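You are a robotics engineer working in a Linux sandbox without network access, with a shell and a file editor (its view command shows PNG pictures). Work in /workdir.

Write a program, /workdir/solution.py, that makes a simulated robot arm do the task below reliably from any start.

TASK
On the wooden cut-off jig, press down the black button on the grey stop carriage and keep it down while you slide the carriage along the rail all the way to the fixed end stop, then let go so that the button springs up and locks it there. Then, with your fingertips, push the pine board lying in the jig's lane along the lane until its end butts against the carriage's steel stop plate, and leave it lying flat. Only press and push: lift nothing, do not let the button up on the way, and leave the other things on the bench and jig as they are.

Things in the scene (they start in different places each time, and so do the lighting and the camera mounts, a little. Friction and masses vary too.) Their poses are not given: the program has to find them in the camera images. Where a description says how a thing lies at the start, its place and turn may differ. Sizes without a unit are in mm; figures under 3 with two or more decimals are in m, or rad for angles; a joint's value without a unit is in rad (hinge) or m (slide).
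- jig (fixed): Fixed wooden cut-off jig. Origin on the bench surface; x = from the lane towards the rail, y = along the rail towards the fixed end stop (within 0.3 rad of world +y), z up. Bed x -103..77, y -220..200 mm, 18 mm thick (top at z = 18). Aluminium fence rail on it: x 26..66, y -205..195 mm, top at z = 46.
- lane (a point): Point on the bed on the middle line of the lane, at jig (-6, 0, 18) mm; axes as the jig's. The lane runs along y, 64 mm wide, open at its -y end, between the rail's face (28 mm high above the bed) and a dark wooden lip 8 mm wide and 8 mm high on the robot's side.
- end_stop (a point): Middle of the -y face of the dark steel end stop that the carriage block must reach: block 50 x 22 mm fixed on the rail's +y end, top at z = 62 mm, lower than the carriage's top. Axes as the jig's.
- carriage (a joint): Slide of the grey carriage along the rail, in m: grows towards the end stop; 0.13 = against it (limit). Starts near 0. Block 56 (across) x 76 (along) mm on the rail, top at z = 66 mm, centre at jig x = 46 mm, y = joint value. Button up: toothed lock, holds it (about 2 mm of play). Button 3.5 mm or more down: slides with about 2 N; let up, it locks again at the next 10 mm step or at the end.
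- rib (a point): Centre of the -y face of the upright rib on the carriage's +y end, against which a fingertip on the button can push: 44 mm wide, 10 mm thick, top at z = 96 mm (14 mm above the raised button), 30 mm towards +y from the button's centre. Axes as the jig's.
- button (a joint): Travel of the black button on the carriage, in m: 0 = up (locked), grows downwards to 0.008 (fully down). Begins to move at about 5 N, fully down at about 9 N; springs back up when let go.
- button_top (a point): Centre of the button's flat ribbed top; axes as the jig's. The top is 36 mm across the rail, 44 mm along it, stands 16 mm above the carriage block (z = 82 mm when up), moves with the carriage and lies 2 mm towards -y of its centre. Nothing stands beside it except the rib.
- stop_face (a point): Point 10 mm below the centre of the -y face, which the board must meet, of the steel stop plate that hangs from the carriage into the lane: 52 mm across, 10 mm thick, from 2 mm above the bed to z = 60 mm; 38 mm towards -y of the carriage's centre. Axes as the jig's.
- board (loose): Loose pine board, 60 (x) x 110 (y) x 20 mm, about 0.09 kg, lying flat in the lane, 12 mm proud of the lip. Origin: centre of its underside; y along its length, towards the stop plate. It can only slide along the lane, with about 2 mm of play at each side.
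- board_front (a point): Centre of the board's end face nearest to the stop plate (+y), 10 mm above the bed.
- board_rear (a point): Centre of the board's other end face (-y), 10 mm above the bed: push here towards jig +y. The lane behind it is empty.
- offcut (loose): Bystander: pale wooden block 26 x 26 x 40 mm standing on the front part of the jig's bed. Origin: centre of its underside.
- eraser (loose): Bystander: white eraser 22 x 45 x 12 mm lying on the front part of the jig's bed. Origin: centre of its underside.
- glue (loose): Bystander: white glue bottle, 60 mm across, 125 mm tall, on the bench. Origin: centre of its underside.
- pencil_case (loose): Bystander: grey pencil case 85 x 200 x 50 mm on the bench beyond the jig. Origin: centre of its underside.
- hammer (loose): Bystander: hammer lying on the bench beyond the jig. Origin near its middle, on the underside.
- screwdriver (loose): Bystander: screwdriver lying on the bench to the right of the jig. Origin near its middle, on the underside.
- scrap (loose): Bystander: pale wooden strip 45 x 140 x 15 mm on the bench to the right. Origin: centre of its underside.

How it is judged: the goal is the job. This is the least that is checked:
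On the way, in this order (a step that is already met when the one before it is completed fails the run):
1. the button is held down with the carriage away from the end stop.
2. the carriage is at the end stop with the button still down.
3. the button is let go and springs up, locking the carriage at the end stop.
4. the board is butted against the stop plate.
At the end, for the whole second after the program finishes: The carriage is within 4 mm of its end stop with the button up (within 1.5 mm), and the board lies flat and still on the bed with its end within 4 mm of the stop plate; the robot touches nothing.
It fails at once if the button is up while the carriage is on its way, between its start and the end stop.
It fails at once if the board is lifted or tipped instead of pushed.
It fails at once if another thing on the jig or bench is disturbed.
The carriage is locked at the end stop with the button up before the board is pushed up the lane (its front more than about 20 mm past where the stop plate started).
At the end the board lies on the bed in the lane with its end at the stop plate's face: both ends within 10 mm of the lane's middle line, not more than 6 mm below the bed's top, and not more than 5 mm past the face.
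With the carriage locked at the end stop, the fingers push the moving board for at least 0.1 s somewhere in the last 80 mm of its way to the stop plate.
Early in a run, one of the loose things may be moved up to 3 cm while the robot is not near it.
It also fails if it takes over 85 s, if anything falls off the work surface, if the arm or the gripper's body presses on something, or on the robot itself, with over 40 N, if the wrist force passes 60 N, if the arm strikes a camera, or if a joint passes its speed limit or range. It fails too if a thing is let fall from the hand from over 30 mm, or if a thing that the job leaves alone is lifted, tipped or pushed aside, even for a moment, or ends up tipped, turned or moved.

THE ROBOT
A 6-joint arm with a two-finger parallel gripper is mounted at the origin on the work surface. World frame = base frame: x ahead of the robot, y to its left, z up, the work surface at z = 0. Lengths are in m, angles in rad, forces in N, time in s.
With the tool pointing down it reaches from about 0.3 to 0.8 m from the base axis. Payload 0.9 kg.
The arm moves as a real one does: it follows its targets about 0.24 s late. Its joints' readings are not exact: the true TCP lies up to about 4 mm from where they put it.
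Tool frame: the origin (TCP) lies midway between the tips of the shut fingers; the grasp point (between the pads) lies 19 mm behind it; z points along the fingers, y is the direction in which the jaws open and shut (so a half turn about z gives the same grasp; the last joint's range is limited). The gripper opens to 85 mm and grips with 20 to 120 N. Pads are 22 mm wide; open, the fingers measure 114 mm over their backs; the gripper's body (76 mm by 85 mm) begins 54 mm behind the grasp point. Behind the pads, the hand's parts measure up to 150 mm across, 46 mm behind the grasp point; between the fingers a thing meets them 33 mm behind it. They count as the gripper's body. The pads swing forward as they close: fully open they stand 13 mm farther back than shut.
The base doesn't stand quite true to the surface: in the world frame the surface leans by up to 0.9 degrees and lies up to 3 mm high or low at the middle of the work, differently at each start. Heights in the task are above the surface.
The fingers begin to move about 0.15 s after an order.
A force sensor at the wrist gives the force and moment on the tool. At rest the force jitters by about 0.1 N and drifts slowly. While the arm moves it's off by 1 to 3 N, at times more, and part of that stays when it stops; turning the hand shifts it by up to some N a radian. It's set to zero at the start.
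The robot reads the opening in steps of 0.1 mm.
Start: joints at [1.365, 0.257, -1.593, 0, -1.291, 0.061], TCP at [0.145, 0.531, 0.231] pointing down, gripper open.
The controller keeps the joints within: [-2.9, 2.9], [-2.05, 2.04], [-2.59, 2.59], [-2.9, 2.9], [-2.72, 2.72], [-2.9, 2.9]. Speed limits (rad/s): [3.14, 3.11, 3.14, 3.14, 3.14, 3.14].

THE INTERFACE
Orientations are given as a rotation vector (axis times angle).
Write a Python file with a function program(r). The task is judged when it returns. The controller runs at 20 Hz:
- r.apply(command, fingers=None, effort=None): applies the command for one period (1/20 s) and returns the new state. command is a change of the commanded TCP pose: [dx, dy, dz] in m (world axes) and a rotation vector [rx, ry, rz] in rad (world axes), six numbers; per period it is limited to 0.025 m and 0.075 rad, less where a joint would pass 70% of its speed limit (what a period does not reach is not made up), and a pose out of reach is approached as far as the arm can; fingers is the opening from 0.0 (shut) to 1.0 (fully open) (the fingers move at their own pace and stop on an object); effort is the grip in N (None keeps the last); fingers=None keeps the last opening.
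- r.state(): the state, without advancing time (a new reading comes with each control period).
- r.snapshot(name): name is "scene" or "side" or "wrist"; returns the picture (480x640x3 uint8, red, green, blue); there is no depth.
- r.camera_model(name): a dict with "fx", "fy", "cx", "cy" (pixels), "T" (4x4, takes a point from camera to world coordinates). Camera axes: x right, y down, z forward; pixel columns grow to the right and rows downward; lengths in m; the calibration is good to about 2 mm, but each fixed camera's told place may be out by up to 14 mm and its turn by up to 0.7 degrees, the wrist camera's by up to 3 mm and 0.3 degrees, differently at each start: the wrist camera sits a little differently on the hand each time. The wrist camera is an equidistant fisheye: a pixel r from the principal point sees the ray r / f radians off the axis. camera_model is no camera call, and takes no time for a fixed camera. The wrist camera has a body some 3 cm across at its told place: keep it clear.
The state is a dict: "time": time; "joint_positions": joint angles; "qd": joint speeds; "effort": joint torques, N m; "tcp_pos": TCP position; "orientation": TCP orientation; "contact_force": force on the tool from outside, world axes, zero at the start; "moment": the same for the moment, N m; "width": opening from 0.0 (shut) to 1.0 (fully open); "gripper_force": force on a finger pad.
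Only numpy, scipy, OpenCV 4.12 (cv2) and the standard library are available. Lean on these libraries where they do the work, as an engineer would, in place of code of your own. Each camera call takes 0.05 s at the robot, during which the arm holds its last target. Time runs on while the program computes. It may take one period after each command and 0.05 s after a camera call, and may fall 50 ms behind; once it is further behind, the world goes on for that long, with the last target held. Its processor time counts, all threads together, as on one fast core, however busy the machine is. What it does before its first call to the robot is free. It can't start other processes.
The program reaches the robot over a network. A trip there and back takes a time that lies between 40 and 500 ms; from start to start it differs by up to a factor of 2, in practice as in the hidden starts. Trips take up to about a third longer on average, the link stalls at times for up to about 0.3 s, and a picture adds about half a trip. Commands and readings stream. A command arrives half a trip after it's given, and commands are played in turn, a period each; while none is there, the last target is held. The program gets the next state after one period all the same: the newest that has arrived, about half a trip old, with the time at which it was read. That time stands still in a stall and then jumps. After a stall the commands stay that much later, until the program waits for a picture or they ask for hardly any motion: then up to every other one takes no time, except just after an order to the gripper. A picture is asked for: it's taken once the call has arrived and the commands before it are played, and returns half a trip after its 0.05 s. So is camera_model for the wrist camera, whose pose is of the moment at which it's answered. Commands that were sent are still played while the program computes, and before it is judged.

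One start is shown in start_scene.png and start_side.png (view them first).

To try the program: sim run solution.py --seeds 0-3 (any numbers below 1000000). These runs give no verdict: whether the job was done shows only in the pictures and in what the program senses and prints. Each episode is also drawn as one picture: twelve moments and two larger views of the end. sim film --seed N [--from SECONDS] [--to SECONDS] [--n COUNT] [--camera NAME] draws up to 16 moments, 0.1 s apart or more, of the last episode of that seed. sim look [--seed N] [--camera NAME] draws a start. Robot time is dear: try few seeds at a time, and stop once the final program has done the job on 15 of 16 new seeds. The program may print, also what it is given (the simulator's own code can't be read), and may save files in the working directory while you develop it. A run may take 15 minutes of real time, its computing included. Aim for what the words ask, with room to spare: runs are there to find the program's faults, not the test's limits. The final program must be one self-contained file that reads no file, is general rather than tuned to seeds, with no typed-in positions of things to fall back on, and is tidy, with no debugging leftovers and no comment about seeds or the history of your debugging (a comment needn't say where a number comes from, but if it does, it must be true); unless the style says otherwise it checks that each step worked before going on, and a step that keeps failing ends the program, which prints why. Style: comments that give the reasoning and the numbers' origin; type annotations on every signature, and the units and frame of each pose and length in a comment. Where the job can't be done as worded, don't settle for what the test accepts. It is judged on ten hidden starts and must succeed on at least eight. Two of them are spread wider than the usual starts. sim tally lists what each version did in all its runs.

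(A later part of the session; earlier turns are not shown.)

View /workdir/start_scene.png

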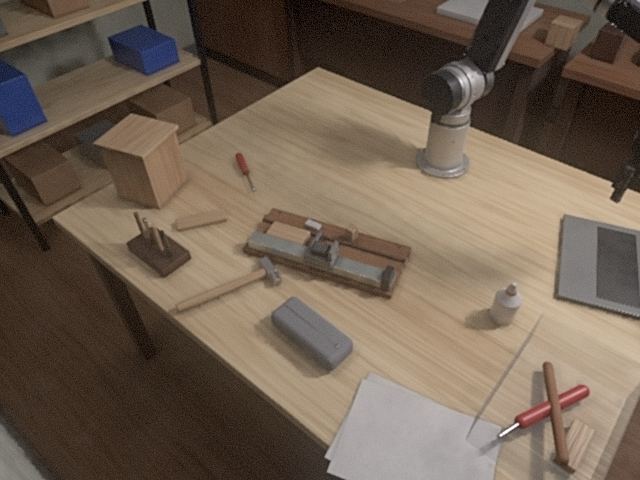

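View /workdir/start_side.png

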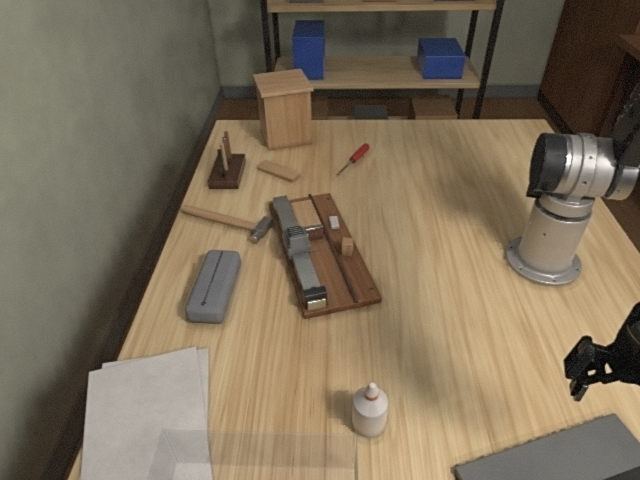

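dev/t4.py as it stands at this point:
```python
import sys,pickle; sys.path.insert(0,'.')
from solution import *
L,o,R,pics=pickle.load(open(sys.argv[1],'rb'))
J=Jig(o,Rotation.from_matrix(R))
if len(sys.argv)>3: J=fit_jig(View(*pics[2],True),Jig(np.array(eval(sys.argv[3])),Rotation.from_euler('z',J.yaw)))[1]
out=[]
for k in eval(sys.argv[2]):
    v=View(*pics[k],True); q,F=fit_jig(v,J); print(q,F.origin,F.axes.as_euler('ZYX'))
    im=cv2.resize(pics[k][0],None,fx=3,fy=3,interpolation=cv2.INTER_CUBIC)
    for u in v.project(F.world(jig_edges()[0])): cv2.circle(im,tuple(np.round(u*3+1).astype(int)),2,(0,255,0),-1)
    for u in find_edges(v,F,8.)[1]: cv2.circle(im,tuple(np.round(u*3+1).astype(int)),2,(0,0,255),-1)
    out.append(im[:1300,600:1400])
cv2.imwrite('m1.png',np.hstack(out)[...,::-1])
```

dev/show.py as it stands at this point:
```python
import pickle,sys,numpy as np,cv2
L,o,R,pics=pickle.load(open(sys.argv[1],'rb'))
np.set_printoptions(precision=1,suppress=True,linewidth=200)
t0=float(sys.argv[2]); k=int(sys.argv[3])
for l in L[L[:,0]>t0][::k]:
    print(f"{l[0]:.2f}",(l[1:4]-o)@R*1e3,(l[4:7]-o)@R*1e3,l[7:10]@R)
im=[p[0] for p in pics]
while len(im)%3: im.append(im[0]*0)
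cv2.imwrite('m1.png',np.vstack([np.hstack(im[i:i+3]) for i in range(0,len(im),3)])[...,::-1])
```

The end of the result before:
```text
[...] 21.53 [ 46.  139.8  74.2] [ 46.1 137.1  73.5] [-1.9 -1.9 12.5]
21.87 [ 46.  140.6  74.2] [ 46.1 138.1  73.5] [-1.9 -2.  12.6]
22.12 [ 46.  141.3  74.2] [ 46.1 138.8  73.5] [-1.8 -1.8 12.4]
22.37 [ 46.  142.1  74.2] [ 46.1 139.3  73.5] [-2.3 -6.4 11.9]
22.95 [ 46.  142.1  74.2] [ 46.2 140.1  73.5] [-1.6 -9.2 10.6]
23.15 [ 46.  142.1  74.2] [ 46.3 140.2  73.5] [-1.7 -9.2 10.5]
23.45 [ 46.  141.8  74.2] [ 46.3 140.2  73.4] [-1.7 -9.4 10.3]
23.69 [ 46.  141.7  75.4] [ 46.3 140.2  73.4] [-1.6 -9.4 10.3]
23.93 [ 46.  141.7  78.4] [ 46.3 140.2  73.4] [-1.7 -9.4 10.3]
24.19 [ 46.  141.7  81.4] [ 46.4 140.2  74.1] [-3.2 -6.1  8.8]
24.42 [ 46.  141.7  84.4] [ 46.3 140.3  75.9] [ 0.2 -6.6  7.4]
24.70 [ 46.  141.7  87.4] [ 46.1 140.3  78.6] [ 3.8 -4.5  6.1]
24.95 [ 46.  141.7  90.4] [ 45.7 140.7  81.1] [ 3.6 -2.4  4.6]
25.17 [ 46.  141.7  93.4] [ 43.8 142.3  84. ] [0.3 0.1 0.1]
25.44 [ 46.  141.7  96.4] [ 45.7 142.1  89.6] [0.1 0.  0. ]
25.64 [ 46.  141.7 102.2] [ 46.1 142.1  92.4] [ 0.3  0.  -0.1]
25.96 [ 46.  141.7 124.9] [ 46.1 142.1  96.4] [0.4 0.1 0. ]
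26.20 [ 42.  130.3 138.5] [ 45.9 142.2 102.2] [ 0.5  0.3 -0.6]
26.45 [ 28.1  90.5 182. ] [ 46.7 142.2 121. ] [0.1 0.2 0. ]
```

```bash
cd /workdir; cat solution.py dev/wrap.py > logged.py; sim run logged.py --seeds 2-5
```

```text
seed 2: ran (52.0 s, 0.47 s of it while the program computed)
  peaks (forces smoothed over 0.04 s; joint_speed as a share of its limit): {'wrist_N': 17.35, 'joint_speed': 0.21}
  printed:
    done: carriage at 130.8 mm, gap to the board 0.2 mm
      0.0 match_jig (0.68, [582.0, -32.0, 0.0], [-0.27, 0.0, 0.0])
      0.0 match_jig (0.6, [566.0, -32.0, 0.0], [-0.21, 0.0, 0.0])
      5.8 match_jig (0.67, [567.0, -57.0, 0.0], [-0.24, 0.0, 0.0])
      5.8 fit_jig (0.83, [561.6, -72.9, -1.1], [-0.252, -0.004, 0.019])
      8.0 fit_jig (0.93, [562.2, -73.0, 0.1], [-0.252, -0.013, 0.019])
      8.0 measure_carriage 1.0
     15.3 press_button 83.2 Fmin [-3.5 -0.3  0. ] Fmax [0.3 2.1 8.6] at [46.1  9.  75.4]
     24.1 slide_carriage None Fmin [ -3.6 -10.3   8.6] Fmax [ 1.7  2.2 15. ] at [ 45.3 139.2  73.7] z 73.7..75.4
     26.9 release_button None Fmin [ -3.6 -10.4  -0.7] Fmax [ 2.9  0.1 14.1] at [ 45.9 141.2  95. ]
     28.9 fit_jig (0.94, [562.2, -72.8, 0.0], [-0.252, -0.011, 0.018])
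     28.9 measure_carriage 130.5
     32.2 fit_jig (0.95, [563.5, -75.2, 0.9], [-0.253, -0.006, 0.02])
     32.2 measure_board -179.2
     47.8 push_board None Fmin [-0.5 -9.6 -0.6] Fmax [0.8 0.3 0.9] at [ -5.2 -42.5  30.2] ymax -27.7 zmin 27.7
     49.6 fit_jig (0.94, [562.2, -72.8, -0.2], [-0.252, -0.004, 0.017])
     49.6 measure_carriage 130.8
     49.6 measure_board -17.5
    q6 min -1.75
    data/r_0.562_-0.073.pkl
seed 3: ran (39.63 s, 0.49 s of it while the program computed)
  peaks (forces smoothed over 0.04 s; joint_speed as a share of its limit): {'wrist_N': 17.33, 'joint_speed': 0.25}
  printed:
    stopped: the jig's edges do not show in the wrist camera
      0.0 match_jig (0.68, [534.0, 24.0, 0.0], [0.03, 0.0, 0.0])
      0.0 match_jig (0.55, [542.0, 8.0, 0.0], [0.03, 0.0, 0.0])
      5.3 match_jig (0.64, [539.0, 4.0, 0.0], [0.03, 0.0, 0.0])
      5.3 fit_jig (0.84, [536.3, 3.0, 1.1], [0.045, -0.018, 0.013])
      7.5 fit_jig (0.86, [536.8, 2.7, 0.2], [0.044, -0.023, 0.011])
      7.5 measure_carriage -0.5
     14.9 press_button 81.8 Fmin [-3.  -0.2 -0.3] Fmax [0.  1.5 8.3] at [46.2  7.6 74. ]
     23.9 slide_carriage None Fmin [ -3.1 -10.6   7.8] Fmax [ 1.6  1.6 16. ] at [ 45.7 138.4  72.5] z 72.4..73.9
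     26.7 release_button None Fmin [ -2.3 -10.8  -0.9] Fmax [ 3.3  0.5 13.5] at [ 46.1 140.1  94.7]
     28.5 fit_jig (0.9, [536.9, 2.5, 0.5], [0.045, -0.024, 0.012])
     28.5 measure_carriage 130.5
     31.5 fit_jig (0.4, [537.6, 0.8, 0.6], [0.044, 0.0, 0.003])
     33.7 match_jig (0.64, [541.8, -2.3, 0.0], [0.044, 0.0, 0.0])
     33.7 fit_jig (0.4, [537.6, 1.0, 0.6], [0.043, -0.002, 0.002])
     35.9 match_jig (0.65, [541.8, -2.3, 0.0], [0.044, 0.0, 0.0])
     35.9 fit_jig (0.5, [538.0, 1.1, 0.8], [0.042, -0.004, 0.001])
    q6 min -1.9
    data/r_0.537_0.003.pkl
seed 4: ran (44.98 s, 0.33 s of it while the program computed)
  peaks (forces smoothed over 0.04 s; joint_speed as a share of its limit): {'wrist_N': 18.83, 'joint_speed': 0.21}
  printed:
    done: carriage at 129.8 mm, gap to the board 0.5 mm
      0.0 match_jig (0.72, [550.0, -48.0, 0.0], [-0.27, 0.0, 0.0])
      0.0 match_jig (0.53, [526.0, -72.0, 0.0], [-0.27, 0.0, 0.0])
      5.2 match_jig (0.66, [550.0, -63.0, 0.0], [-0.27, 0.0, 0.0])
      5.2 fit_jig (0.76, [544.5, -75.4, 3.4], [-0.254, -0.029, -0.0])
      6.9 fit_jig (0.83, [544.8, -74.4, 4.1], [-0.255, -0.034, -0.003])
      6.9 measure_carriage -1.5
     13.5 press_button 82.4 Fmin [-3.5 -0.2 -0. ] Fmax [0.2 0.6 9. ] at [45.8  6.9 74.5]
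     21.8 slide_carriage None Fmin [-5.4 -8.9  9. ] Fmax [-0.3  0.2 18.4] at [ 45.5 136.9  73.9] z 73.9..74.5
     24.6 release_button None Fmin [-5.7 -9.  -0.5] Fmax [ 3.4  0.4 16.3] at [ 46.  138.4  98.3]
     26.4 fit_jig (0.85, [544.2, -76.3, 3.2], [-0.255, -0.024, 0.002])
     26.4 measure_carriage 130.3
     28.9 fit_jig (0.95, [544.4, -77.9, 3.1], [-0.254, -0.008, 0.001])
     28.9 measure_board -165.0
     41.4 push_board None Fmin [-1.4 -8.4 -1.1] Fmax [0.5 0.4 4.8] at [ -7.8 -49.4  34.7] ymax -33.0 zmin 27.1
     43.1 fit_jig (0.84, [544.5, -75.5, 2.9], [-0.254, -0.026, 0.001])
     43.1 measure_carriage 129.8
     43.1 measure_board -18.7
    q6 min -1.74
    data/r_0.545_-0.074.pkl
seed 5: ran (45.9 s, 0.32 s of it while the program computed)
  peaks (forces smoothed over 0.04 s; joint_speed as a share of its limit): {'wrist_N': 17.87, 'joint_speed': 0.21}
  printed:
    done: carriage at 130.3 mm, gap to the board -0.3 mm
      0.0 match_jig (0.69, [526.0, 104.0, 0.0], [-0.15, 0.0, 0.0])
      0.0 match_jig (0.48, [518.0, 80.0, 0.0], [-0.15, 0.0, 0.0])
      4.7 match_jig (0.63, [526.0, 94.0, 0.0], [-0.15, 0.0, 0.0])
      4.7 fit_jig (0.88, [522.7, 82.7, -0.4], [-0.136, -0.007, 0.021])
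      6.5 fit_jig (0.93, [523.0, 82.7, 0.3], [-0.136, -0.012, 0.022])
      6.5 measure_carriage -0.2
     13.1 press_button 84.2 Fmin [-3.7 -0.3 -0.1] Fmax [0.3 2.  8.8] at [46.2  7.8 76.3]
     21.4 slide_carriage None Fmin [-4.6 -9.8  8.7] Fmax [ 0.5  1.9 17.6] at [ 45.2 138.5  74.9] z 74.8..76.3
     24.2 release_button None Fmin [-4.  -9.8 -0.5] Fmax [ 3.1  0.5 14.8] at [ 46.1 140.1  98. ]
     26.0 fit_jig (0.94, [523.0, 82.8, 0.1], [-0.136, -0.01, 0.021])
     26.0 measure_carriage 129.8
     28.9 fit_jig (0.65, [525.1, 80.4, -0.5], [-0.139, -0.01, 0.012])
     28.9 measure_board -174.5
     42.1 push_board None Fmin [-0.7 -9.2 -1.1] Fmax [1.4 0.3 1.2] at [ -8.5 -49.3  43.5] ymax -32.4 zmin 29.5
     43.9 fit_jig (0.94, [523.1, 83.0, 0.4], [-0.136, -0.01, 0.022])
     43.9 measure_carriage 130.3
     43.9 measure_board -17.5
    q6 min -1.6
    data/r_0.523_0.083.pkl
seed 2 drawn, picture: /workdir/pics/film_11_2.png
seed 3 drawn, picture: /workdir/pics/film_11_3.png
seed 4 drawn, picture: /workdir/pics/film_11_4.png
seed 5 drawn, picture: /workdir/pics/film_11_5.png
4 run
```

```bash
cd /workdir; python3 dev/t4.py data/r_0.537_0.003.pkl "[3,5]"; cp m1.png m2.png; python3 dev/t4.py data/r_0.523_0.083.pkl "[5]"; python3 -c "
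import cv2,numpy as np
cv2.imwrite('m2.png',np.hstack([cv2.imread('m2.png'),cv2.imread('m1.png')]))"; python3 dev/show.py data/r_0.545_-0.074.pkl 30 4 | head -62
```

View /workdir/m2.png

View /workdir/pics/film_11_4.png

```text
0.8625 [5.36749411e-01 2.72815120e-03 2.29083294e-04] [ 0.04465678 -0.02301838  0.01094806]
0.4 [0.53761709 0.00082143 0.00055342] [ 0.0437761  -0.00052293  0.00339107]
0.65 [ 5.25119425e-01  8.03711731e-02 -5.10177071e-04] [-0.13877011 -0.01009357  0.01145119]
30.03 [  -6.  -188.   126.4] [  -6.  -190.5  160.5] [ 0.1 -0.6  0.4]
30.23 [  -6.  -188.   126.4] [  -6.3 -190.   134.2] [ 0.2  0.  -0.6]
30.42 [  -6.  -188.   125.2] [  -5.7 -188.6  128.9] [ 0.   0.1 -0.2]
30.63 [  -6.  -188.   116.2] [  -5.7 -187.9  127.6] [-0.1  0.1  0.1]
30.80 [  -6.  -188.   100.2] [  -5.7 -187.8  126.1] [ 0.1 -0.   0.6]
31.03 [  -6. -188.   81.] [  -5.8 -187.8  117. ] [-0.2  0.2  0.3]
31.23 [  -6.  -188.    62.9] [  -5.9 -187.8  102.8] [ 0.2 -0.2  0.3]
31.42 [  -6. -188.   50.] [  -5.9 -187.8   85.2] [ 0.  -0.1 -0. ]
31.61 [  -6.  -188.    45.4] [  -6.  -187.8   68. ] [-0.1 -0.  -0.1]
32.04 [  -6.  -188.    45.4] [  -6.  -187.8   47.3] [ 0.1 -0.   0.1]
32.23 [  -6.  -188.    45.4] [  -5.8 -187.8   46.4] [-0.1 -0.2  0.1]
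32.44 [  -6.  -188.    44.4] [  -5.9 -187.8   46.1] [-0.1 -0.  -0.1]
32.65 [  -6.  -188.    42.4] [  -5.9 -187.8   46. ] [-0.2  0.  -0. ]
32.80 [  -6.  -188.    40.4] [  -5.9 -187.8   45.5] [-0.1  0.1  0.2]
33.05 [  -6.  -188.    38.4] [  -6.  -187.8   43.3] [ 0.1 -0.2  0.1]
33.23 [  -6.  -188.    36.4] [  -6.  -187.8   41.5] [ 0.1 -0.1  0.2]
33.44 [  -6.  -188.    34.4] [  -6.  -187.8   39.4] [ 0.1 -0.1  0.1]
33.62 [  -6.  -188.    32.4] [  -6.  -187.8   37.6] [-0.1 -0.   0.1]
33.84 [  -6.  -188.    30.4] [  -6.  -187.8   35.4] [0.2 0.2 0.1]
33.84 [  -6.  -188.    28.4] [  -6.  -187.8   35.4] [0.2 0.2 0.1]
34.25 [  -6.  -184.2   28.4] [  -6.  -187.8   31.8] [-0.1  0.   0.2]
34.44 [  -6.  -180.3   28.4] [  -5.9 -187.8   30.7] [ 0.  -0.1 -0.1]
34.65 [  -6.  -176.5   28.4] [  -6.  -186.6   29.2] [ 0.  -0.1  0.1]
34.85 [  -6.  -172.7   28.4] [  -6.2 -183.3   28.5] [ 0.1 -0.1 -0.3]
35.05 [  -6.  -168.8   28.4] [  -6.5 -179.6   27.7] [ 0.1 -0.5  0.3]
35.24 [  -6.  -165.    28.4] [  -6.8 -175.9   27.1] [ 0.1 -0.4 -0.3]
35.45 [  -6.  -157.1   28.4] [  -6.2 -172.    28.3] [-0.1 -0.4 -0.1]
35.65 [  -6.  -149.1   28.4] [  -6.  -168.2   28.8] [-0.  -0.4 -0.1]
35.84 [  -6.  -141.2   28.4] [  -6.  -163.6   28.9] [ 0.  -0.5 -0.2]
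36.04 [  -6.  -133.2   28.4] [  -5.9 -156.2   28.9] [ 0.3 -0.4 -0.3]
36.25 [  -6.  -125.3   28.4] [  -6.  -148.1   28.9] [ 0.3 -0.1 -0.1]
36.43 [  -6.  -117.4   28.4] [  -6.  -140.8   28.9] [-0.1 -0.5 -0.1]
36.64 [  -6.  -109.4   28.4] [  -5.9 -132.6   28.9] [-0.2 -0.3  0.1]
36.85 [  -6.  -101.5   28.4] [  -5.9 -124.3   28.9] [ 0.3 -0.3 -0.5]
37.01 [ -6.  -93.6  28.4] [  -5.9 -118.    28.9] [ 0.2 -0.4 -0.6]
37.23 [ -6.  -85.6  28.4] [  -5.9 -109.5   28.9] [-0.2 -0.3 -0.8]
37.27 [ -6.  -77.7  28.4] [  -5.9 -107.8   28.9] [-0.4 -0.3 -0.2]
37.62 [ -6.  -69.7  28.4] [ -6.  -93.9  28.9] [ 0.2 -0.3 -0.3]
37.84 [ -6.  -61.8  28.4] [ -6.  -85.2  28.9] [-0.1 -0.3 -0. ]
38.05 [ -6.  -53.9  28.4] [ -6.  -77.   28.9] [ 0.1 -0.3 -0.2]
38.23 [ -6.  -45.9  28.4] [ -5.9 -69.8  28.9] [-0.  -0.5 -0.1]
38.43 [ -6.  -38.   28.4] [ -5.9 -61.8  28.9] [ 0.2 -0.3 -0.2]
38.62 [ -6.  -35.6  28.4] [ -6.  -54.6  29. ] [-0.1 -0.7 -0.3]
38.80 [ -6.  -35.   28.4] [ -6.2 -47.3  29. ] [-0.3 -0.6 -0.5]
39.02 [ -6.  -34.4  28.4] [ -6.6 -39.   29. ] [ 0.  -0.1 -0.2]
39.24 [ -6.  -33.8  28.4] [ -6.8 -35.3  29. ] [-0.1 -0.2 -0.3]
39.42 [ -6.  -33.2  28.4] [ -6.  -34.4  29.5] [-0.2 -0.3 -0.1]
39.65 [ -6.  -32.6  28.4] [ -5.5 -33.5  29.7] [ 0.  -0.3  0.2]
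39.83 [ -6.  -32.   28.4] [ -5.5 -33.2  29.3] [-1.  -3.4  3.1]
40.05 [ -6.  -32.9  28.4] [ -5.6 -33.1  29.3] [-1.3 -6.9  4.6]
40.19 [ -6.  -37.2  28.4] [ -5.6 -33.   29.3] [-1.3 -8.2  4.7]
40.45 [ -6.  -43.   28.4] [ -5.6 -33.   29.3] [-1.1 -8.2  4.8]
40.64 [ -6.  -47.9  28.4] [ -5.6 -33.4  29.2] [0.1 0.4 0.1]
40.80 [ -6.  -49.8  28.4] [ -5.4 -37.2  29.2] [-0.2 -0.  -0.1]
41.05 [ -6.  -49.8  57. ] [ -5.1 -45.2  29.2] [-0.2  0.2 -0.1]
41.23 [ -6.  -49.8 109.5] [ -4.9 -48.4  29.2] [ 0.1 -0.1 -0.1]
41.42 [ -6.  -49.2 127.4] [ -8.5 -49.5  37.6] [ 0.2  0.  -0.9]
41.65 [ -6.6 -34.5 150.4] [ -7.9 -49.7  86.6] [-0.5  1.1  0.5]
41.82 [ -7.8  -6.3 194.7] [ -7.  -49.8 114.8] [-0.3  0.6  0.4]
42.03 [ -9.1  23.5 241.6] [ -7.4 -43.  136.9] [-0.2 -0.4 -0.4]
42.25 [ -9.9  42.4 271.3] [ -7.3 -18.2 176.5] [ 0.3 -0.8 -0.2]
42.70 [-10.   45.  275.4] [ -9.1  37.5 263.6] [0.4 0.5 0.9]
```

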